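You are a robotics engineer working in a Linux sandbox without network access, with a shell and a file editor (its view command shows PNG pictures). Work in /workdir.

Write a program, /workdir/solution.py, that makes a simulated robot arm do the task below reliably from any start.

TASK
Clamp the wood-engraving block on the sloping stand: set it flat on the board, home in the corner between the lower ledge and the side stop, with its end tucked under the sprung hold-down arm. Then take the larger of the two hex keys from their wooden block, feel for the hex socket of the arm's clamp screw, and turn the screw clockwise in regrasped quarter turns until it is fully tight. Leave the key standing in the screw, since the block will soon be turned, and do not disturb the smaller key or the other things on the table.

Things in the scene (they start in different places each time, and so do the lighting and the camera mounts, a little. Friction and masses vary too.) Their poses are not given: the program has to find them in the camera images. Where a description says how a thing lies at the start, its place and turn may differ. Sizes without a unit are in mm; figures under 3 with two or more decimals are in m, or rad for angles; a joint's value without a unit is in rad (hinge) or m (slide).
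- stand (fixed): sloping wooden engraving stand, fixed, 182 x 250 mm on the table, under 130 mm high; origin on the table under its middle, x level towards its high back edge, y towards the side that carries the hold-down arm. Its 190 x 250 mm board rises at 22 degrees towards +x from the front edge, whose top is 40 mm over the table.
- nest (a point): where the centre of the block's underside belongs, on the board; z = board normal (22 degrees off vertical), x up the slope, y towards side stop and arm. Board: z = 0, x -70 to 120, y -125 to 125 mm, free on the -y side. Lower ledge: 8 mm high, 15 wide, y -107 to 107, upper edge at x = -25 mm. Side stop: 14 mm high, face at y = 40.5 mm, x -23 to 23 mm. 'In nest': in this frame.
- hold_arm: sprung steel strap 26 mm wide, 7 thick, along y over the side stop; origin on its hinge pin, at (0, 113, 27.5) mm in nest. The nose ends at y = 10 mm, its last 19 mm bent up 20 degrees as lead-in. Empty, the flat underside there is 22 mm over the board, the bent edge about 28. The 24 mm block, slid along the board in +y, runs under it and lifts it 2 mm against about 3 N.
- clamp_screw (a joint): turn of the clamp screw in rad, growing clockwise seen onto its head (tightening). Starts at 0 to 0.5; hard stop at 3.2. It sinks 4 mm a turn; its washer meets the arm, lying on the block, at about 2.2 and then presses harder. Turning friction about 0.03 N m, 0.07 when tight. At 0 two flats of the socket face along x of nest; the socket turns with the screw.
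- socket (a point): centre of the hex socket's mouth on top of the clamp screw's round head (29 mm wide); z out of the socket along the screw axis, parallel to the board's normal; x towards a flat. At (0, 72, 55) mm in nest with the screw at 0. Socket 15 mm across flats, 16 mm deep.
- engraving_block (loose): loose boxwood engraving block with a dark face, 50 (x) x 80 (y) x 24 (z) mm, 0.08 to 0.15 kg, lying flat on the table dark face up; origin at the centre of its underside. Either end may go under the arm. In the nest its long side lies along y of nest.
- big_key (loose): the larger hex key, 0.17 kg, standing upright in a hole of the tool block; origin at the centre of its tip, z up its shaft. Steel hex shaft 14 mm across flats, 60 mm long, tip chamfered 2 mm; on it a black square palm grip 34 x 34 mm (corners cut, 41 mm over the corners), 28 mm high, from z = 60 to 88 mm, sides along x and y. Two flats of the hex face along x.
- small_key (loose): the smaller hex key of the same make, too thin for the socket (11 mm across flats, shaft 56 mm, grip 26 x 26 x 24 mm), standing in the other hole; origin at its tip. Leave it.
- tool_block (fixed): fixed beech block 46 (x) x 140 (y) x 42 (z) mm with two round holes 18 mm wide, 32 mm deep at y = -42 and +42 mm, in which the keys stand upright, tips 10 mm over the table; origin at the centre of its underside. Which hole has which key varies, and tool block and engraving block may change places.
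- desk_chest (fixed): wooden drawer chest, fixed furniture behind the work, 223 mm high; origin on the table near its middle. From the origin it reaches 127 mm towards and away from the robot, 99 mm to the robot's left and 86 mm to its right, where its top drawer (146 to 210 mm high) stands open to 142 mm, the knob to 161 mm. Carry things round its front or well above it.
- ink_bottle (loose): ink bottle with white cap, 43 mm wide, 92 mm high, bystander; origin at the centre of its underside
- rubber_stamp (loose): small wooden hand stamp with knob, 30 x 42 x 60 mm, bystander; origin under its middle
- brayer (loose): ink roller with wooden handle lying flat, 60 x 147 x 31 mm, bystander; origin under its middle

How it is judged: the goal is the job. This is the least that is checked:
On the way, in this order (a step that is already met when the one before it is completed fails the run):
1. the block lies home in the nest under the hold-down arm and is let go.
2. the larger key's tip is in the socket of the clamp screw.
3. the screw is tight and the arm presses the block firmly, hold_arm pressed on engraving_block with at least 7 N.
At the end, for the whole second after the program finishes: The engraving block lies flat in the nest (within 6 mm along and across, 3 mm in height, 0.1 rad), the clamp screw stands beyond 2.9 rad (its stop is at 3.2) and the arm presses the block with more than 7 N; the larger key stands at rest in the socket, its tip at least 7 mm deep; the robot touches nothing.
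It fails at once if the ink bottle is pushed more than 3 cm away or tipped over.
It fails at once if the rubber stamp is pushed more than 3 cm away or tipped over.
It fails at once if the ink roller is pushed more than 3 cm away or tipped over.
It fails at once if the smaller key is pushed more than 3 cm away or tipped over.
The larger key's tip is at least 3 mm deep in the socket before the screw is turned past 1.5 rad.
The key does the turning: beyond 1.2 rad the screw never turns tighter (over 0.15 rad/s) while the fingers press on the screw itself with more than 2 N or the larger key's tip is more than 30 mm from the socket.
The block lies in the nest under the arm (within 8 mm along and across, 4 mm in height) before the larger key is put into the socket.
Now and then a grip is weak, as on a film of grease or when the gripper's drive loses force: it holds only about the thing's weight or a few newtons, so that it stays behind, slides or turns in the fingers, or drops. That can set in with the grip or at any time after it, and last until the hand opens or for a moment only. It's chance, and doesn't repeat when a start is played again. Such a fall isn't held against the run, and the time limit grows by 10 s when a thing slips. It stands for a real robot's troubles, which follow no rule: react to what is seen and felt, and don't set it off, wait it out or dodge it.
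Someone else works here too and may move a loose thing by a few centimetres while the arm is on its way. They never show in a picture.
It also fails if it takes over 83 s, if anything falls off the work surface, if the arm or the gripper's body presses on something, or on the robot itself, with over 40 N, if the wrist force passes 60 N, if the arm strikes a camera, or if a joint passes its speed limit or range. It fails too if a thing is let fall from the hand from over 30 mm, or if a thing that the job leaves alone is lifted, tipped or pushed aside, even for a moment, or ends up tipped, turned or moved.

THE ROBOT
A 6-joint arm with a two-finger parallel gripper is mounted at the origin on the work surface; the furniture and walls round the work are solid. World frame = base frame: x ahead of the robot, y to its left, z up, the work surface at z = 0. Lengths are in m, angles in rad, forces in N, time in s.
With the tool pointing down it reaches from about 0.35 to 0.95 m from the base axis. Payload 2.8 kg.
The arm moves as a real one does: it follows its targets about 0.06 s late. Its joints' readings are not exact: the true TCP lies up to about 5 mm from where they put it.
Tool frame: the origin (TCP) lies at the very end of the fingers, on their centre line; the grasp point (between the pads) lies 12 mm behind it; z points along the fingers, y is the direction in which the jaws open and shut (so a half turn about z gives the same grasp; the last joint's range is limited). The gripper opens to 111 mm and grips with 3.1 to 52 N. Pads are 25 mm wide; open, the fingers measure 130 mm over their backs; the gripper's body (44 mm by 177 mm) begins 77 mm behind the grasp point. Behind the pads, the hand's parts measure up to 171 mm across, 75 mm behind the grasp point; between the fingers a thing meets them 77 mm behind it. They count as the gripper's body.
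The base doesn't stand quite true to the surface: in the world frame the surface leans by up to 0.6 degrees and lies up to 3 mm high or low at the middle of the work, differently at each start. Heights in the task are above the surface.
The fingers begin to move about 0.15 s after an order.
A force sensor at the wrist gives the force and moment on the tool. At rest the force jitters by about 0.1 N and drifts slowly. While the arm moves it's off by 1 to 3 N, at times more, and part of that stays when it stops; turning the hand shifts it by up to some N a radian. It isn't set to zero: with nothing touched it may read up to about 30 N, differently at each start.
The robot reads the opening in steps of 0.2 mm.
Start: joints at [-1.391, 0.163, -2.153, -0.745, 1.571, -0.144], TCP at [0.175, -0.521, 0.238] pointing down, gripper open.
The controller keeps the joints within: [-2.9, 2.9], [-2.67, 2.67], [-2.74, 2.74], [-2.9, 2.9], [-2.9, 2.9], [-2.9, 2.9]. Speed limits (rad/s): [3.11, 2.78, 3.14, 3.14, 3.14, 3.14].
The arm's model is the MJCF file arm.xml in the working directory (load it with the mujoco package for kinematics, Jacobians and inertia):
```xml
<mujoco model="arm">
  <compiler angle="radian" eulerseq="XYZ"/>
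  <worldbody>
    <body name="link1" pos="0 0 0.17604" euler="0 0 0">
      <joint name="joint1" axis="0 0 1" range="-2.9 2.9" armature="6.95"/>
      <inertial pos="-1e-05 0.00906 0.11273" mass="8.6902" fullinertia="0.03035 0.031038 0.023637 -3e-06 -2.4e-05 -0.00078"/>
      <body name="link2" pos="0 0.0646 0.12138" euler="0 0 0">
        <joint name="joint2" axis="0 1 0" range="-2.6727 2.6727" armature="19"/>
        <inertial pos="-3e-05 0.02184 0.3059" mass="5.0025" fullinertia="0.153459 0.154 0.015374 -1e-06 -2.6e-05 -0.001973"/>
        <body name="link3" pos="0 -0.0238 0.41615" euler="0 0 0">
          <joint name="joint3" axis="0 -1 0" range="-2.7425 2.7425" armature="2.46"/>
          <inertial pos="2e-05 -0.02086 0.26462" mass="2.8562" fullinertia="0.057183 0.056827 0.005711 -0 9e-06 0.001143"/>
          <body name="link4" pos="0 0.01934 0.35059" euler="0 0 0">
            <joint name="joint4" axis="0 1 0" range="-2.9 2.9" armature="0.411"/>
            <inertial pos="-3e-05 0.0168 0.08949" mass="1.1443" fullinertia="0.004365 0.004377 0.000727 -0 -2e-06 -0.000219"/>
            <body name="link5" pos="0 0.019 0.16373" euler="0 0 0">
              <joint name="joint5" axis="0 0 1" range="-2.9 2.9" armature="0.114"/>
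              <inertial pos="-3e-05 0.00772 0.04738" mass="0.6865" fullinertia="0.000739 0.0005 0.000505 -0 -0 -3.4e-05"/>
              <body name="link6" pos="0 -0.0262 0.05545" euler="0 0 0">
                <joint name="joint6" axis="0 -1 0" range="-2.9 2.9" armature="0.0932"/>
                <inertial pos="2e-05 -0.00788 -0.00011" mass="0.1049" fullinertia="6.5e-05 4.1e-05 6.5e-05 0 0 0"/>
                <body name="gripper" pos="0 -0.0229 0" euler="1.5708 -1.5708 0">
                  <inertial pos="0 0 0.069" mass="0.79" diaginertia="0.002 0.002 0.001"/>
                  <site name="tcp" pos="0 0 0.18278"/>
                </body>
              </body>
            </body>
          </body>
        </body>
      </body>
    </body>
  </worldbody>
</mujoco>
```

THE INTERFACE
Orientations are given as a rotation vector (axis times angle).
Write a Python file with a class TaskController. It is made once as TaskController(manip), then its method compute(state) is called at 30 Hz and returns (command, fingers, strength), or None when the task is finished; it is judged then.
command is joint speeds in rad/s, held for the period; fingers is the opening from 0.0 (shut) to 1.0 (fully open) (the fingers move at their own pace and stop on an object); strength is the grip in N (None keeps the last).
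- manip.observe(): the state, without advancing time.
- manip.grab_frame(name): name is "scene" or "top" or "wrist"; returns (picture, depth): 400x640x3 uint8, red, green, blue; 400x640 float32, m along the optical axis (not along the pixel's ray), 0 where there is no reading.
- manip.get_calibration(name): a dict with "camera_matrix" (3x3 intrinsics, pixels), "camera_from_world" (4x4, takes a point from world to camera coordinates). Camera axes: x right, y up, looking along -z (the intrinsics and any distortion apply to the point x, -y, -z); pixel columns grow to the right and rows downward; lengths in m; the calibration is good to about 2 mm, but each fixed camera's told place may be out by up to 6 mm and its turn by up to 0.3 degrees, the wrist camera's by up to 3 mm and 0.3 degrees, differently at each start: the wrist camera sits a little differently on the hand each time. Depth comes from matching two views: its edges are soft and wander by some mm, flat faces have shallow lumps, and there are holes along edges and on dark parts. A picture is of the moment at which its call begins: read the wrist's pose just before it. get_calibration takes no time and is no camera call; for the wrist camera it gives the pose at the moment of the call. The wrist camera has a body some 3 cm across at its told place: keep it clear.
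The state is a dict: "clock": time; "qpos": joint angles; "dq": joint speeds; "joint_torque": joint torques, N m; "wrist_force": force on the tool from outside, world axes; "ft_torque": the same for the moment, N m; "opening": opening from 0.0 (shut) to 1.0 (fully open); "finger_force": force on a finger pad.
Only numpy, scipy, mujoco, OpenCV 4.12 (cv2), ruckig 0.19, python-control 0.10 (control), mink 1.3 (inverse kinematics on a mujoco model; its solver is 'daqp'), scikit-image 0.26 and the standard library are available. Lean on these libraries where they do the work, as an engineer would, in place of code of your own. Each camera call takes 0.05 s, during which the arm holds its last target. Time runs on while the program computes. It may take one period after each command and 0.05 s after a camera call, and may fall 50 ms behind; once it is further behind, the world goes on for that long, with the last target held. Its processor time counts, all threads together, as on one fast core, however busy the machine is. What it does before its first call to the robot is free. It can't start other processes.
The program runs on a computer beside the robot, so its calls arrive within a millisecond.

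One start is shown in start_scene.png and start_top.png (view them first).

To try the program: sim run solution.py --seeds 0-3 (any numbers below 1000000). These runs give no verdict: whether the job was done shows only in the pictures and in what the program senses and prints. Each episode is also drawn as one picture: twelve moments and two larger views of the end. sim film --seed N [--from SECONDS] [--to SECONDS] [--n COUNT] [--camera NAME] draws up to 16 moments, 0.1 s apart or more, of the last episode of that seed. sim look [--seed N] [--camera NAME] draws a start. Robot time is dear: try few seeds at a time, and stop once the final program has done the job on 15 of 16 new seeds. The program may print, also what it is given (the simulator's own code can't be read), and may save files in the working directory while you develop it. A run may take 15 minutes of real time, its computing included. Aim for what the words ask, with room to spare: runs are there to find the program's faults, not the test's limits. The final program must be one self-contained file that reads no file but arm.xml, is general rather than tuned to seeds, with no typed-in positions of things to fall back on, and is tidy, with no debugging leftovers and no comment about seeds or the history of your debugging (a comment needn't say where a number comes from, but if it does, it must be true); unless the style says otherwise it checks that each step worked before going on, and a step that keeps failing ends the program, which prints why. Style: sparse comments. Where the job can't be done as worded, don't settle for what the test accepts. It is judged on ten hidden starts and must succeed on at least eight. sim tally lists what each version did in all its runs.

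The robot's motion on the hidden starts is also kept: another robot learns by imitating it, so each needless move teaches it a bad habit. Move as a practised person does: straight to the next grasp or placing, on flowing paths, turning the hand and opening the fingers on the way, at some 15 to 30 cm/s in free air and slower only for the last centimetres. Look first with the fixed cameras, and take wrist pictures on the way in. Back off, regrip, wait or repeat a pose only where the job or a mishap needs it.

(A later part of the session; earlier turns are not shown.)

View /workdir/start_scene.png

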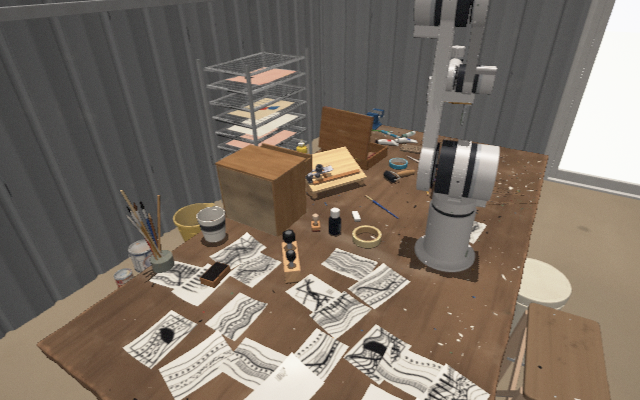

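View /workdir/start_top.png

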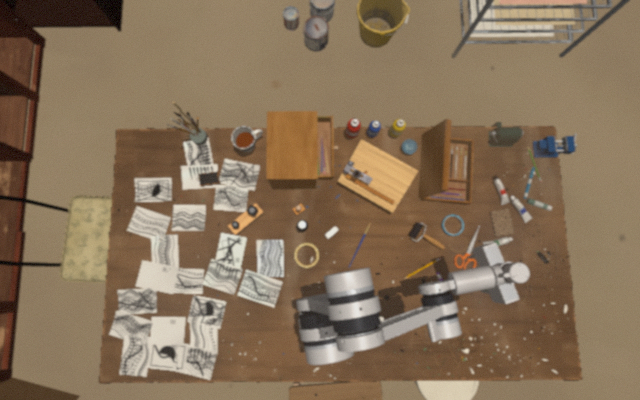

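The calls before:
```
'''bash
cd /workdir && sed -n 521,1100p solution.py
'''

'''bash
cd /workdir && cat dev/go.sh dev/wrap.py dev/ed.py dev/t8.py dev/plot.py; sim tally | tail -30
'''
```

```text
        data.qvel[:], data.qacc[:] = dq, ddq
        mujoco.mj_comVel(self.model, data)
        torques = np.zeros(6)
        mujoco.mj_rne(self.model, data, 1, torques)
        return torques + self.model.dof_armature * ddq

    def margin(self, q):
        return np.min(self.model.jnt_range[:, 1] - np.abs(q))

    def spheres(self, q, opening):
        """Spheres (x, y, z, radius) that stand for fingers, hand, camera and wrist."""
        parts = [(0.005, [-0.0075, 0.0, 0.0075], opening / 2 + 0.005, np.linspace(-0.005, -0.077, 7)),
                 (0.008, [-0.011, 0.011], opening / 2 + np.array([0.008, 0.022]), [-0.088]),
                 (0.007, [-0.015, 0.015], np.linspace(0.012, 0.0815, 5), [-0.096, -0.15])]
        local = np.array([(x, side * y, z, r) for r, xs, ys, zs in parts for x in xs for y in np.ravel(ys) for z in zs
                          for side in (-1, 1)] + [(*CAMERA, 0.024), (0, 0, -0.185, 0.045), (0, 0, -0.24, 0.048)])
        hand = self.hand(q)
        tube = np.linspace(self.state.data.body("link4").xpos, self.state.data.body("link6").xpos, 4)
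        return np.r_[np.c_[hand.out(local[:, :3]), local[:, 3]], np.c_[tube, [0.06, 0.04, 0.04, 0.04]]]


class Servo:
    """Leads the joints' targets by what their friction and inertia would otherwise leave them behind."""

    def __init__(self, arm, q):
        self.arm = arm
        self.q, self.dq, self.target = q.copy(), np.zeros(6), q.copy()
        self.heading, self.windup, self.inertia = np.zeros(6), np.zeros(6), np.zeros(6)

    def speeds(self, q, state):
        now, rest = state["qpos"], np.zeros(6)
        pull = (state["joint_torque"] - self.arm.torques(now, state["dq"], rest)) / SERVO_STIFFNESS
        self.windup += 0.3 * (now + pull + SERVO_LAG * state["dq"] - self.target - self.windup)
        self.heading = np.clip(self.heading + (q - self.q) / 0.0008, -1, 1)
        dq = (q - self.q) / DT
        self.inertia += 0.5 * (self.arm.torques(q, rest, (dq - self.dq) / DT) - self.arm.torques(q, rest, rest) - self.inertia)
        lead = (0.9 * JOINT_FRICTION * self.heading + self.inertia) / SERVO_STIFFNESS - self.windup
        bound = self.arm.model.jnt_range[:, 1] - 0.004
        speeds = np.clip((np.clip(q + np.clip(lead, -0.025, 0.025), -bound, bound) - self.target) / DT, -2.5, 2.5)
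        self.q, self.dq, self.target = q, dq, self.target + speeds * DT
        return speeds


class Stroke:
    """One jerk-limited straight move. Overlapping strokes add up to a flowing path."""

    def __init__(self, delta, speed, acceleration=0.6):
        self.delta, self.start = delta, 0.0
        length = max(np.linalg.norm(delta[:3]), 0.18 * abs(delta[5]), 0.3 * np.linalg.norm(delta[[3, 4, 6]]), 1e-4)
        limits = ruckig.InputParameter(1)
        limits.target_position = [1.0]
        limits.max_velocity = [speed / length]
        limits.max_acceleration = [acceleration / length]
        limits.max_jerk = [5 * acceleration / length]
        self.profile = ruckig.Trajectory(1)
        ruckig.Ruckig(1).calculate(limits, self.profile)
        self.duration = self.profile.duration
        self.ramp = self.duration - 1 / self.profile.at_time(self.duration / 2)[1][0]

    @property
    def end(self):
        return self.start + self.duration

    def at(self, t):
        return self.delta * self.profile.at_time(min(max(t - self.start, 0.0), self.duration))[0][0]


class Motion:
    """The commanded pose: planned strokes plus a drift velocity for feeling one's way."""

    def __init__(self, arm, q):
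        self.arm, self.q = arm, q.copy()
        hand = arm.hand(q)
        self.base = pose(Frame(hand.p, hand.R @ DOWN))
        self.now = self.base.copy()
        self.point = np.zeros(3)
        self.strokes, self.time = [], 0.0
        self.drift, self.drifting, self.velocity = np.zeros(7), np.zeros(7), np.zeros(7)

    @property
    def goal(self):
        return self.base + sum(s.delta for s in self.strokes)

    @property
    def remaining(self):
        return max([s.end - self.time for s in self.strokes], default=0.0)

    def steer_by(self, point):
        """Let poses refer to this point of the hand from now on."""
        change = np.r_[hand_frame(self.now).R @ (point - self.point), np.zeros(4)]
        self.base, self.now, self.point = self.base + change, self.now + change, np.array(point, float)

    def then(self, x, speed=FAST):
        """Go on to x, blending out of the strokes under way."""
        stroke = Stroke(x - self.goal, speed)
        stroke.start = max([self.time] + [s.end - min(s.ramp, stroke.ramp) for s in self.strokes])
        self.strokes.append(stroke)

    def amend(self, x):
        """Shift the goal to x, beginning at once. After a big shift, the strokes not yet begun wait for it."""
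        stroke = Stroke(x - self.goal, FAST, 0.9)
        stroke.start = self.time
        if np.linalg.norm(stroke.delta[:3]) > 0.015:
            waiting = [s for s in self.strokes if s.start > self.time]
            delay = max(0.0, stroke.end - 0.25 - min([s.start for s in waiting], default=np.inf))
            for s in waiting:
                s.start += delay
        self.strokes.append(stroke)

    def halt(self, coast=False):
        self.base, self.strokes = self.now.copy(), []
        self.drift = np.zeros(7)
        self.drifting = self.velocity.copy() if coast else np.zeros(7)

    def step(self):
        self.time += DT
        self.drifting += 0.4 * (self.drift - self.drifting)
        self.base = self.base + self.drifting * DT + sum(s.delta for s in self.strokes if s.end <= self.time)
        self.strokes = [s for s in self.strokes if s.end > self.time]
        x = self.base + sum(s.at(self.time) for s in self.strokes)
        self.velocity, self.now = (x - self.now) / DT, x
        change = self.arm.solve(hand_frame(x, self.point), self.q) - self.q
        self.q = self.q + change / max(1.0, np.abs(change).max() / (2.2 * DT))
        return self.q


# ---------------------------------------------------------------- the job

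class TaskController:
    def __init__(self, manip):
        self.manip = manip
        self.arm, self.sensor = Arm(), ForceSensor()
        self.motion = self.servo = None
        self.fingers, self.strength = 1.0, BLOCK_GRIP
        self.held = None  # width of the thing in the fingers
        self.lean = 0.0  # the hand's lean against that thing
        self.offset = np.zeros(3)
        self.block_size, self.block_roll, self.table_height = BLOCK, 0, None
        self.key_lying, self.room = False, None
        self.job = self.run()

    def compute(self, state):
        self.state, self.hand = state, self.arm.hand(state["qpos"])
        self.sensor.add(state, self.hand.R)
        if self.motion is None:
            self.motion, self.servo = Motion(self.arm, state["qpos"]), Servo(self.arm, state["qpos"])
        try:
            next(self.job)
        except StopIteration:
            return None
        except (Stop, Mishap) as why:
            print(f"Stopped: {why}")
            return None
        return self.servo.speeds(self.motion.step(), state), self.fingers, self.strength

    def run(self):
        self.offset = camera_offset(self.look())
        self.survey = s = Survey(self.look("top"))
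        found = {"chest": s.chest(), "stand": s.nest(), "block": s.block(BLOCK), "tool block": s.tool_block()}
        for name, (error, _) in found.items():
            if error > 0.4:
                raise Stop(f"the {name} is not to be found")
        self.chest, self.nest, self.block, self.tool_block = (frame for _, frame in found.values())
        self.key, self.spare_place = s.larger_key(self.tool_block), self.block
        yield
        yield from self.attempt(self.place_block, self.recover_block)
        yield from self.attempt(self.place_key, self.recover_key)
        tight = yield from self.tighten()
        yield from self.withdraw()
        if not tight:
            raise Stop(f"the key keeps slipping in the socket, with the screw at about {self.screw:.2f} rad")
        print("Done: the block is home, the screw is tight and the key stands in it.")

    def attempt(self, step, recover):
        for left in reversed(range(TRIES)):
            try:
                return (yield from step())
            except Mishap as why:
                if not left:
                    raise Stop(f"{step.__name__} keeps failing: {why}")
                print(f"{self.state['clock']:.1f} s: {why}; trying again")
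            yield from self.settle()
            yield from recover()

    # senses

    def look(self, name="wrist"):
        hand = self.arm.hand(self.manip.observe()["qpos"])
        view = View(self.manip.get_calibration(name), *self.manip.grab_frame(name), hand)
        if name == "wrist":
            view.shift(self.offset)
        return view

    @property
    def gap(self):
        return self.state["opening"] * STROKE

    @property
    def weak(self):
        return self.state["finger_force"] < 0.5 * self.strength

    def held_frame(self, hand):
        return Frame(hand.out(self.motion.point), hand.R @ DOWN @ rot(y=-self.lean))

    def adopt(self, hand, frame):
        """Steer by this frame of the held thing from now on."""
        self.motion.steer_by(hand.into(frame.p))
        up = -frame.R.T @ hand.R[:, 2]
        self.lean = np.arctan2(up[0], up[2])

    # planning

    def chest_distance(self, points):
        p = self.chest.into(points)[:, None]
        return np.linalg.norm(p - np.clip(p, CHEST_BOXES[:, 0], CHEST_BOXES[:, 1]), axis=-1).min(1)

    def obstacles(self, near, radius):
        """What stands round a place, but for the chest and the things that are ours to move."""
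        p = self.survey.columns(near, radius)
        return p[(np.linalg.norm(p[:, :2] - self.spare_place.p[:2], axis=1) > 0.06) & (p[:, 2] < 0.15)][::2]

    def clearance(self, x, opening, columns=()):
        """The least room that the hand has at a pose, with its joints' margins counted as room too."""
        q = self.arm.joints(x)
        s = self.arm.spheres(q, opening)
        room = self.chest_distance(s[:, :3])
        if len(columns):
            across = cdist(s[:, :2], columns[:, :2])
            room = np.minimum(room, np.hypot(across, np.maximum(s[:, 2:3] - columns[:, 2], 0)).min(1))
        return min(np.min(room - s[:, 3]), 0.3 * (self.arm.margin(q) - 0.02))

    def travel(self, x, height):
        """Plan a way to x that rises to the given height, rounds the chest's front and keeps off the base."""
        m = self.motion
        if m.goal[2] < height - 0.03:
            m.then(at_height(m.goal, height))
        start = m.goal
        right, left = (self.chest.out([-CHEST_HALF - 0.085, y, 0])[:2] for y in (DRAWER_FRONT - 0.05, CHEST_LEFT + 0.06))
        room = min(0.06, 0.95 * self.chest_distance(np.array([np.r_[p[:2], 0] for p in (start, x)])).min())
        inner = min(0.38, 0.97 * np.hypot(*start[:2]), 0.97 * np.hypot(*x[:2]))
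        ways = []
        for corners in ([], [right], [left], [right, left], [left, right]):
            way = np.array([start[:2], *corners, x[:2]])
            p = np.linspace(way[:-1], way[1:], 20).reshape(-1, 2)
            free = self.chest_distance(np.c_[p, 0 * p[:, 0]]).min() > room and np.hypot(*p.T).min() > inner
            ways.append((not free, np.cumsum(np.linalg.norm(np.diff(way, axis=0), axis=1)), corners))
        _, run, corners = min(ways, key=lambda w: (w[0], w[1][-1]))
        for corner, share in zip(corners, run / max(run[-1], 1e-6)):
            via = start + share * (x - start)
            via[:5] = *corner, max(via[2], height), 0, 0
            m.then(via)
        m.then(x)

    # moves

    def tick(self):
        yield
        if self.held and self.gap < self.held - 0.005:
            raise Mishap("it slipped out of the fingers")

    def follow(self, before_end=0.0, limit=20.0):
        while self.motion.remaining > before_end:
            yield from self.tick()
            if np.linalg.norm(self.sensor.force) > limit:
                self.motion.halt()
                raise Mishap("the hand met something")

    def settle(self):
        """Come to rest after a mishap, and see whether the fingers still hold the thing."""
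        self.motion.halt(coast=np.linalg.norm(self.sensor.force) < 8.0)
        for _ in range(10):
            yield
        self.motion.halt()
        if self.held and self.gap < self.held - 0.005:
            self.held = None

    def grip(self, width, strength):
        self.fingers, self.strength = 0.0, strength
        gaps = deque(maxlen=3)
        for k in range(45):
            yield
            gaps.append(self.gap)
            if k > 8 and np.ptp(gaps) < 0.0005:
                break
        if abs(self.gap - width) > 0.004:
            raise Mishap(f"the fingers closed to {1000 * self.gap:.0f} mm, not {1000 * width:.0f}")
        self.held = width

    def release(self, gap):
        self.held, self.fingers = None, gap / STROKE
        for _ in range(45):
            yield
            if self.gap > gap - 0.005:
                return
        raise Stop("the fingers do not open")

    def reach(self, grasp, gap):
        """Bring the open hand down to a grasp pose. On the way, yields once for a closer look to be taken."""
        m = self.motion
        m.steer_by(np.zeros(3))
        self.fingers = gap / STROKE
        if np.linalg.norm(m.goal[:3] - grasp[:3]) < 0.025 and np.abs(m.goal[3:] - grasp[3:]).max() < 0.2:
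            m.then(grasp, SLOW)
            return False
        up = work_frame(grasp).R[:, 2] if abs(grasp[3]) + abs(grasp[4]) < 0.7 else WORLD.R[:, 2]
        self.travel(shifted(grasp, up * max((HAND_HEIGHT - grasp[2]) / up[2], 0.1)), HAND_HEIGHT)
        m.then(shifted(grasp, 0.03 * up), 0.18)
        m.then(grasp, SLOW)
        return True

    def take(self, plan, see, gap, width, strength, meanwhile=()):
        """Grasp at plan(), which see(view) brings up to date on the way in."""
        m = self.motion
        if self.reach(plan(), gap):
            yield from meanwhile
            yield from self.follow(1.15)
            see(self.look())
            yield
            m.amend(plan())
        self.sensor.tare()
        grasp = m.goal
        yield from self.follow(0.2, limit=10.0)
        yield from self.grip(width, strength)
        return grasp

    def lift_off(self):
        """Watch the grip while the thing leaves its place; if it is weak, set the thing down again."""
        m = self.motion
        start = m.now.copy()
        while m.remaining > 0 and np.linalg.norm(m.now[:3] - start[:3]) < 0.025:
            yield from self.tick()
            if self.weak:
                m.halt(coast=True)
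                for _ in range(5):
                    yield
                m.halt()
                m.then(start, SLOW)
                yield from self.follow(0.15, limit=10.0)
                yield from self.release(self.held + 0.024)
                raise Mishap("the grip is weak")

    def lay_down(self, x, gap):
        """Carry the held thing to a pose on the table and let it go."""
        m = self.motion
        self.travel(at_height(x, LOAD_HEIGHT), LOAD_HEIGHT)
        m.then(shifted(x, [0, 0, 0.012]), 0.18)
        yield from self.follow(0.2)
        self.sensor.tare()
        m.drift[2] = -0.015
        while self.sensor.force[2] < 3.0 and m.now[2] > x[2] - 0.008:
            yield from self.tick()
        m.halt()
        yield from self.release(gap)

    def search(self, find):
        """Rise and look for a lost thing with the wrist camera, then the top one. find(survey) is a match."""
        m = self.motion
        m.steer_by(np.zeros(3))
        self.fingers = 1.0
        m.then(at_height(m.goal, max(m.goal[2], HAND_HEIGHT)))
        m.then(np.r_[m.goal[:2], 0.24, 0, 0, m.goal[5], 0])
        yield from self.follow()
        for name in ("wrist", "top"):
            view = self.look(name)
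            error, place, *rest = find(Survey(view, 0.18, self.nest))
            yield
            if error < 0.3:
                sunk = self.nest.into(place.p)[2] / self.nest.R[2, 2]
                if on_board(self.nest, place.p - [0, 0, sunk]):
                    place = Frame(place.p - [0, 0, sunk], rot(*tilt_to(self.nest.R[:, 2])) @ place.R)
                return view, place, *rest
        raise Stop("the thing that was dropped is not to be found")

    # the block

    def see_block(self, view):
        self.block = see_block(view, self.block, self.block_size)
        if self.table_height is None:
            self.table_height = self.block.p[2]

    def block_grasp(self):
        """The pose for taking the block by its middle, leaning only if the hand needs room."""
        columns = self.obstacles(self.block.p, 0.2)
        if on_board(self.nest, self.block.p):
            columns = ()
        home = self.nest.moved(z=BLOCK_PINCH, turn=QUARTER)
        options = []
        for lean in (0.0, 0.12, -0.12, 0.24, -0.24, 0.36):
            at_home = self.clearance(pose(home, lean), BLOCK_GAP)
            for turn in (QUARTER, -QUARTER):
                x = pose(self.block.moved(z=BLOCK_PINCH + 0.0125 * abs(lean), turn=turn), lean)
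                room = min(self.clearance(x, BLOCK_GAP, columns), at_home + 0.01, 0.02)
                options.append((room - 0.01 * abs(lean) - 0.004 * abs(x[5] - home.yaw), room, x))
            _, room, x = max(options, key=lambda o: o[0])
            if room >= 0.02:
                break
        if room < -0.003:
            raise Stop("there is no room to take the block")
        return x

    def over_nest(self, x, y, z):
        return pose(self.nest.moved(x, y, z, QUARTER), self.lean)

    def place_block(self):
        while self.block_roll:
            yield from self.roll_block()
        by_ledge = False
        if not self.held:
            grasp = yield from self.take(self.block_grasp, self.see_block, BLOCK_GAP, BLOCK[0], BLOCK_GRIP)
            self.adopt(hand_frame(grasp), Frame(self.block.p, work_frame(grasp).R))
            x, y, z = self.nest.into(self.block.p)
            by_ledge = np.hypot(x, z) < 0.006 and -0.1 < y < 0.01 and abs(grasp[5] - self.over_nest(0, 0, 0)[5]) < 0.12
        if by_ledge:
            self.motion.then(self.over_nest(0.001, y, 0.0005), SLOW)
        else:
            yield from self.carry_block()
        yield from self.slide_home()

    def carry_block(self):
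        m = self.motion
        grounded = m.now[2] < 0.03
        self.travel(self.over_nest(0.003, -0.037, 0.09), LOAD_HEIGHT)
        m.then(self.over_nest(0.003, -0.037, 0.025), 0.15)
        m.then(self.over_nest(0.003, -0.037, 0.002), SLOW)
        if grounded:
            yield from self.lift_off()
        yield from self.follow(1.05)
        view = self.look()
        self.see_stand(view)
        self.adopt(view.hand, see_held_block(view, self.held_frame(view.hand)))
        m.amend(self.over_nest(0.003, -0.037, 0.002))
        yield from self.follow(0.25)
        self.sensor.tare()

    def see_stand(self, view):
        self.nest, self.screw = see_nest(view, self.nest)
        self.chest = see_drawer(view, self.chest)

    def slide_home(self):
        """Down on the board, against the ledge, and along both into the corner."""
        m = self.motion
        yield from self.follow(0.15)
        touched = False
        for _ in range(round(6 / DT)):
            f, p = self.sensor.force @ self.nest.R, self.nest.into(self.hand.out(m.point))
            touched = touched or f[2] > 2.5
            if f[1] < (-9.0 if p[1] > -0.004 else -18.0) or p[2] < (0.001 if self.weak else -0.006) or p[1] > 0.006:
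                break
            v = np.array([0.0, 0.0, -0.007])
            if touched:
                v[0] = -0.008 if p[0] > 0.0007 and f[0] < 2.5 else np.clip(0.0005 * (f[0] - 3.0), -0.01, 0.01)
                v[1] = np.clip(3.5 * (-0.002 - p[1]), 0.009, 0.06)
                v[2] = np.clip(0.0003 * (f[2] - 3.0), -0.01, 0.01)
            m.drift[:3] = self.nest.R @ v
            yield from self.tick()
        m.halt()
        m.amend(shifted(m.goal, self.nest.R @ [0.0003, -0.0015, 0]))
        self.block = self.held_frame(self.hand).moved(turn=-QUARTER)
        yield from self.release(0.068)
        view = self.look()
        self.see_stand(view)
        self.check_home(view, 0.0025)
        m.steer_by(np.zeros(3))
        m.then(shifted(m.goal, self.nest.R[:, 2] * 0.04 + [0, 0, 0.05]))

    def check_home(self, view, tolerance):
        top, error = view.face(self.nest.moved(z=BLOCK[2]), lambda x, y: rectangle(x, y, BLOCK[0] / 2, BLOCK[1] / 2),
                               0.048, 0.012, np.arange(-6, 7, 3), 0.0015)
        off = np.abs(self.nest.into(top.p)[:2]).max()
        if error > 0.4 or off > tolerance or abs(top.yaw - self.nest.yaw) > 0.05:
            raise Mishap("the block is not home")

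    def recover_block(self):
        if self.held:
            return
        yield from self.release(max(BLOCK_GAP, self.gap))
        if not self.block_roll and np.linalg.norm(self.hand.p - self.block.p) < 0.06:
            try:
                return self.see_block(self.look())
            except Mishap:
                pass
        yield from self.find_block()

    def find_block(self):
        """Find a block that has fallen, and how many quarter rolls about its y bring its dark face up."""
        sizes = BLOCK, BLOCK[[2, 1, 0]], BLOCK[[2, 0, 1]]
        view, self.block, self.block_size = yield from self.search(
            lambda survey: min((survey.block(size) + (size,) for size in sizes), key=lambda found: found[0]))
        if view.hand.p[2] + 0.3 > view.camera.p[2]:
            self.see_block(view)
        thick, _, high = self.block_size
        if high == BLOCK[2]:
            self.block_roll = 0 if view.is_dark(self.block.out([0, 0, high])) else 2
        else:
            side = np.sign(self.block.into(view.camera.p)[0])
            self.block_roll = -side if view.is_dark(self.block.out([side * thick / 2, 0, high / 2])) else side

    def roll_block(self):
        """Roll the block a quarter turn about its y and lay it where it was at the start."""
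        thick, width, high = self.block_size
        gap = width + 0.022
        sense = np.sign(self.block_roll)
        here, there = self.obstacles(self.block.p, 0.25), self.obstacles(self.spare_place.p, 0.25)
        if on_board(self.nest, self.block.p):
            here = ()
        options = []
        for flip, roll in ((0, sense), (np.pi, -sense)):
            for lean in -roll * np.array([0.55, 0.8, 1.0]):
                x = pose(self.block.moved(z=high / 2 + 0.002, turn=flip), lean)
                for turn in x[5] + np.radians([0, 45, -45, 90, -90]):
                    end = pose(self.spare_place.moved(z=thick / 2 + 0.002, turn=turn - self.spare_place.yaw), lean + roll * QUARTER)
                    room = min(self.clearance(x, gap, here), self.clearance(end, gap, there), 0.02)
                    options.append((room - 0.002 * abs(end[5] - x[5]), x, end))
        room, x, end = max(options, key=lambda o: o[0])
        if room < -0.005:
            raise Stop("there is no room to turn the block over")
        yield from self.take(lambda: x, lambda view: None, gap, width, BLOCK_GRIP)
        end[2] += self.table_height
        yield from self.lay_down(end, gap)
        yield from self.find_block()

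    # the key

    def in_socket(self, tip, turn, tilt, lean):
        """The hand's pose for a key that tilts about the middle of the socket; tip is where it stands untilted."""
        frame = Frame(tip + self.nest.R[:, 2] * SOCKET_DEPTH / 2, self.nest.R @ rot(y=tilt)).moved(z=-SOCKET_DEPTH / 2)
        return pose(frame, lean) + [0, 0, 0, 0, 0, turn, 0]

    def arc_room(self, room, high, side):
        arc = np.linspace(high - ARC, high + 0.1, 13)
        return min(np.interp(arc, TURNS, room[REST_TILT], -1, -1).min(),
                   np.interp(arc[:6], TURNS, room[side * COCK_TILT], -1, -1).min(), 0.015)

    def plan_lean(self):
        """Choose how the hand leans on the key, so that it can turn it clear of the drawer and the elbow's limit."""
        floor = self.nest.out([0, SOCKET_Y, SOCKET_Z - SOCKET_DEPTH])
        best = -np.inf
        for lean in (0.25, 0.4, 0.55):
            room = {}
            for tilt, gap in ((0.0, KEY_WIDTH), (REST_TILT, REGRASP_GAP), (-COCK_TILT, KEY_WIDTH), (COCK_TILT, KEY_WIDTH)):
                poses = [self.in_socket(floor, turn, tilt, lean) for turn in TURNS]
                room[tilt] = [self.clearance(shifted(x, work_frame(x).R[:, 2] * KEY_SHAFT), gap) for x in poses]
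                yield
            merits = np.sort([max(self.arc_room(room, high, side) for side in (-1, 1)) for high in TURNS])
            merit = merits[-1] + 0.3 * merits[-4] - 0.005 * lean
            if merit > best:
                best, self.room, self.key_lean = merit, room, lean
            if merits[-4] >= 0.015:
                break

    def plan_entry(self, near):
        """The hand's turn at which the key enters. Also sets the arc for the quarter turns and the side to cock to."""
        options = []
        for entry in wrap(-self.screw - self.flats + SIXTH * np.arange(6)):
            at_entry = np.interp(entry, TURNS, self.room[0.0], -1, -1)
            for short in (0.0, 0.26, 0.52, 0.78):
                for side in (-1, 1):
                    room = min(at_entry, self.arc_room(self.room, entry + short, side))
                    merit = room - 0.003 * (short > 0) - 0.001 * abs(entry - near) - 0.0005 * side
                    options.append((merit, entry, entry + short, side))
        _, entry, self.arc_start, self.cock_side = max(options)
        return entry

    def see_key(self, view):
        if self.key_lying:
            self.key = fit_key(view, self.key, 0.024)
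        else:
            self.key = see_standing_key(view, self.key)

    def key_grasp(self):
        if self.key_lying:
            return pose(self.key.moved(z=KEY_SHAFT + 0.003), self.lying_lean)
        lean = self.key_lean if self.room else 0.25
        ahead = np.arctan2(self.key.p[1], self.key.p[0])
        poses = [pose(self.key.moved(z=KEY_SHAFT, turn=k * QUARTER), lean) for k in range(4)]
        return max(poses, key=lambda x: min(self.clearance(x, KEY_GAP), 0.025) - 0.005 * abs(x[5] - ahead))

    def take_key(self):
        planning = () if self.room else self.plan_lean()
        grasp = yield from self.take(self.key_grasp, self.see_key, KEY_GAP, KEY_WIDTH, KEY_GRIP, planning)
```

```text
#!/bin/bash
# usage: go.sh seeds [extra wrapper]
cd /workdir; cat solution.py dev/wrap.py $2 > dev/logged.py
sim run dev/logged.py --seeds $1 | tee dev/last.txt
awk '/^seed [0-9]+:/{s=$2; sub(":","",s)} /^ +ID /{print $2, s}' dev/last.txt | while read i s; do [ -f data/run_$i.pkl ] && mv data/run_$i.pkl data/seed_$s.pkl; done; true

import pickle as _pk, traceback as _tb, time as _time
_Base = TaskController
class TaskController(_Base):
    VERIFY=True
    def __init__(s, manip):
        super().__init__(manip); s._log=[]; s._views=[]; s._id=None; s._turns=[]
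        np.set_printoptions(precision=4,suppress=True,linewidth=200)
    def _where(s):
        g=s.job; n=[]
        while g is not None and getattr(g,'gi_frame',None) is not None: n.append(g.gi_frame.f_code.co_name); g=g.gi_yieldfrom
        return '/'.join(n)
    def look(s, name="wrist"):
        v=super().look(name)
        s._views.append(dict(name=name,t=s.state['clock'],where=s._log[-1]['where'] if s._log else '',K=v.K,camera=tuple(v.camera),hand=tuple(v.hand),colour=v.colour,depth=v.depth,point=s.motion.point.copy(),lean=s.lean,now=s.motion.now.copy(),nest=tuple(s.nest) if hasattr(s,'nest') else None))
        return v
    def plan_entry(s,near):
        e=super().plan_entry(near); print('entry %.2f arc %.2f side %d lean %.2f room %.1f screw %.2f flats %.2f nest'%(e,s.arc_start,s.cock_side,s.key_lean,1e3*s.arc_room(s.room,s.arc_start,s.cock_side),s.screw,s.flats),s.nest.p,round(s.nest.yaw,2)); return e
    def turn_key(s,effort):
        a=s.key_turn; s._turns.append((s.state['clock'],a,s.motion.goal[5])); p=yield from super().turn_key(effort); print('t %.1f START %.3f to %.3f peak'%(s.state['clock'],a,s.key_turn),p); return p
    def withdraw(s):
        if not s.VERIFY: return (yield from super().withdraw())
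        m=s.motion; print('rest',round(s.key_turn,2),s.nest.into(s.key.p))
        m.then(pose(s.key,s.lean)*[1,1,1,1,1,0,1]+[0,0,0,0,0,m.goal[5]+wrap(s.key.yaw-m.goal[5]),0]); yield from s.follow(.1)
        yield from s.grip(KEY_WIDTH,50.)
        m.then(np.r_[m.goal[:3],tilt_to(s.nest.R[:,2]),m.goal[5:]]); m.then(shifted(m.goal,s.nest.R[:,2]*.05),.1); yield from s.follow(0,50)
        f=see_socket(s.look(),s.nest.moved(0,.072,.053),.006); print('FINAL',s.nest.into(f.p),round((s.nest.yaw-f.yaw-.4)%SIXTH+.4+2*SIXTH,2))
    def compute(s, st):
        if s._id is None: s._id=int(abs(st['wrist_force'][0])*1e4)%100000; print('ID',s._id)
        t=_time.process_time()
        try: r=super().compute(st)
        except Exception: print(_tb.format_exc()); r=None
        m=s.motion; cpu=_time.process_time()-t
        s._log.append(dict(st,qc=m.q.copy(),now=m.now.copy(),point=m.point.copy(),zero=np.r_[st['wrist_force'],st['ft_torque']]-s.sensor.wrench(1),fingers=s.fingers,where=s._where(),cpu=cpu,hand=tuple(s.hand),T=s.axial_torque() if hasattr(s,'floor') else 0))
        if r is None:
            _pk.dump(dict(log=s._log,views=s._views,nest=tuple(s.nest),turns=s._turns),open(f'data/run_{s._id}.pkl','wb'))
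        return r
class Ed:
    def __init__(e,f='/workdir/solution.py'): e.f=f; e.s=open(f).read()
    def rep(e,a,b):
        assert e.s.count(a)==1,(e.s.count(a),a); e.s=e.s.replace(a,b)
    def between(e,a,b,new):
        assert e.s.count(a)==1,(e.s.count(a),a)
        i=e.s.index(a); j=e.s.index(b,i) if b else len(e.s); e.s=e.s[:i]+new+e.s[j:]
    def save(e): open(e.f,'w').write(e.s)
import os,sys,re; os.chdir('/workdir'); sys.path.insert(0,'dev')
from t3 import *
import matplotlib; matplotlib.use('Agg'); import matplotlib.pyplot as plt
S=sys.argv[1:]; f,a=plt.subplots(len(S),2,figsize=(20,max(8,2.2*len(S))),squeeze=False)
for k,s in enumerate(S):
    d=pickle.load(open(f'data/seed_{s}.pkl','rb')); N=Frame(*d['nest']); T=d['turns']+[(999,)]
    for (t0,a0,y0),nx in zip(T[:-1],T[1:]):
        L=[l for l in d['log'] if t0<=l['clock']<nx[0] and l['where'].endswith('turn_key/tick')]
        if not L: continue
        g=lambda k:np.array([l[k] for l in L]); x=a0+y0-g('now')[:,5]
        a[k,0].plot(x,g('T'),'.-'); a[k,1].set_prop_cycle(None); a[k,1].plot(x,(g('wrist_force')-g('zero')[:,:3])@N.R)
    a[k,0].set_ylabel(s); a[k,0].grid(); a[k,1].grid()
plt.tight_layout(); plt.savefig('pics/a.png')
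import os,sys,pickle; os.chdir('/workdir'); sys.path.insert(0,'.')
from solution import *
import matplotlib; matplotlib.use('Agg'); import matplotlib.pyplot as plt
d=pickle.load(open(f'data/seed_{sys.argv[1]}.pkl','rb')); L=d['log']; N=Frame(*d['nest'])
t0,t1=(float(sys.argv[2]),float(sys.argv[3])) if len(sys.argv)>2 else (0,999)
L=[l for l in L if t0<=l['clock']<=t1]
g=lambda k:np.array([l[k] for l in L]); t=g('clock')
P=np.array([Frame(*l['hand']).out(l['point']) for l in L]); H=np.array([l['hand'][0] for l in L])
F=g('wrist_force')-g('zero')[:,:3]; M=g('ft_torque')-g('zero')[:,3:]
S=np.array([Frame(*l['hand']).out([0,0,-.183]) for l in L])
f,a=plt.subplots(7,1,figsize=(18,16),sharex=True)
if len(sys.argv)>2:
    p=N.into(P)*1e3; c=N.into(g('now')[:,:3])*1e3
    if np.median(p[:,1])>50: p-=[0,72,55]; c-=[0,72,55]
    a[0].plot(t,p); a[0].set_prop_cycle(None); a[0].plot(t,c,'--'); a[0].set_ylim(-22,12)
else: a[0].plot(t,H)
a[1].plot(t[1:],np.linalg.norm(np.diff(H,axis=0),axis=1)/np.diff(t)); a[1].set_ylabel('speed')
a[2].plot(t,F@N.R); a[2].set_ylabel('F nest')
a[3].plot(t,(M+np.cross(S-P,F))@N.R); a[3].plot(t,M@N.R[:,2],'k:'); a[3].set_ylabel('M at point'); a[3].set_ylim(-1.2,1.2)
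a[4].plot(t,g('opening')*111); a[4].plot(t,g('finger_force')); a[4].plot(t,g('cpu')*1e3,'.')
a[5].plot(t,g('qpos')); a[6].plot(t,g('qpos')-g('qc'))
for x in a: x.grid()
for v in d['views']:
    if t0<=v['t']<=t1: a[1].axvline(v['t'],c='r',lw=.5)
plt.tight_layout(); plt.savefig('pics/'+(sys.argv[4] if len(sys.argv)>4 else 'b')+'.png')
version 1, dev/grab.py: 12 runs, on seeds 0-11; peak wrist force 0 N, highest fall 0 mm, largest shift of a thing to be left alone 0 mm
version 2, dev/fly.py: 4 runs, on seeds 0-3; peak wrist force 4 N, highest fall 0 mm, largest shift of a thing to be left alone 0 mm
version 3, dev/grab.py: 24 runs, on seeds 12-35; peak wrist force 0 N, highest fall 0 mm, largest shift of a thing to be left alone 0 mm
version 4, dev/logged.py: 2 runs, on seeds 0-1; peak wrist force 34 N, highest fall 0 mm, largest shift of a thing to be left alone 0 mm
version 5, dev/logged.py: 2 runs, on seeds 0-1; peak wrist force 40 N, highest fall 0 mm, largest shift of a thing to be left alone 0 mm
version 6, dev/logged.py: 4 runs, on seeds 0-3; peak wrist force 20 N, highest fall 0 mm, largest shift of a thing to be left alone 0 mm
version 7, dev/logged.py: 1 runs, on seeds 3; peak wrist force 45 N, highest fall 0 mm, largest shift of a thing to be left alone 0 mm
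version 8, dev/logged.py: 2 runs, on seeds 3-4; peak wrist force 48 N, highest fall 0 mm, largest shift of a thing to be left alone 0 mm
version 9, dev/logged.py: 1 runs, on seeds 3; peak wrist force 24 N, highest fall 0 mm, largest shift of a thing to be left alone 0 mm
version 10, dev/logged.py: 4 runs, on seeds 1-4; peak wrist force 26 N, highest fall 0 mm, largest shift of a thing to be left alone 0 mm
The program as it stands hasn't run.
```

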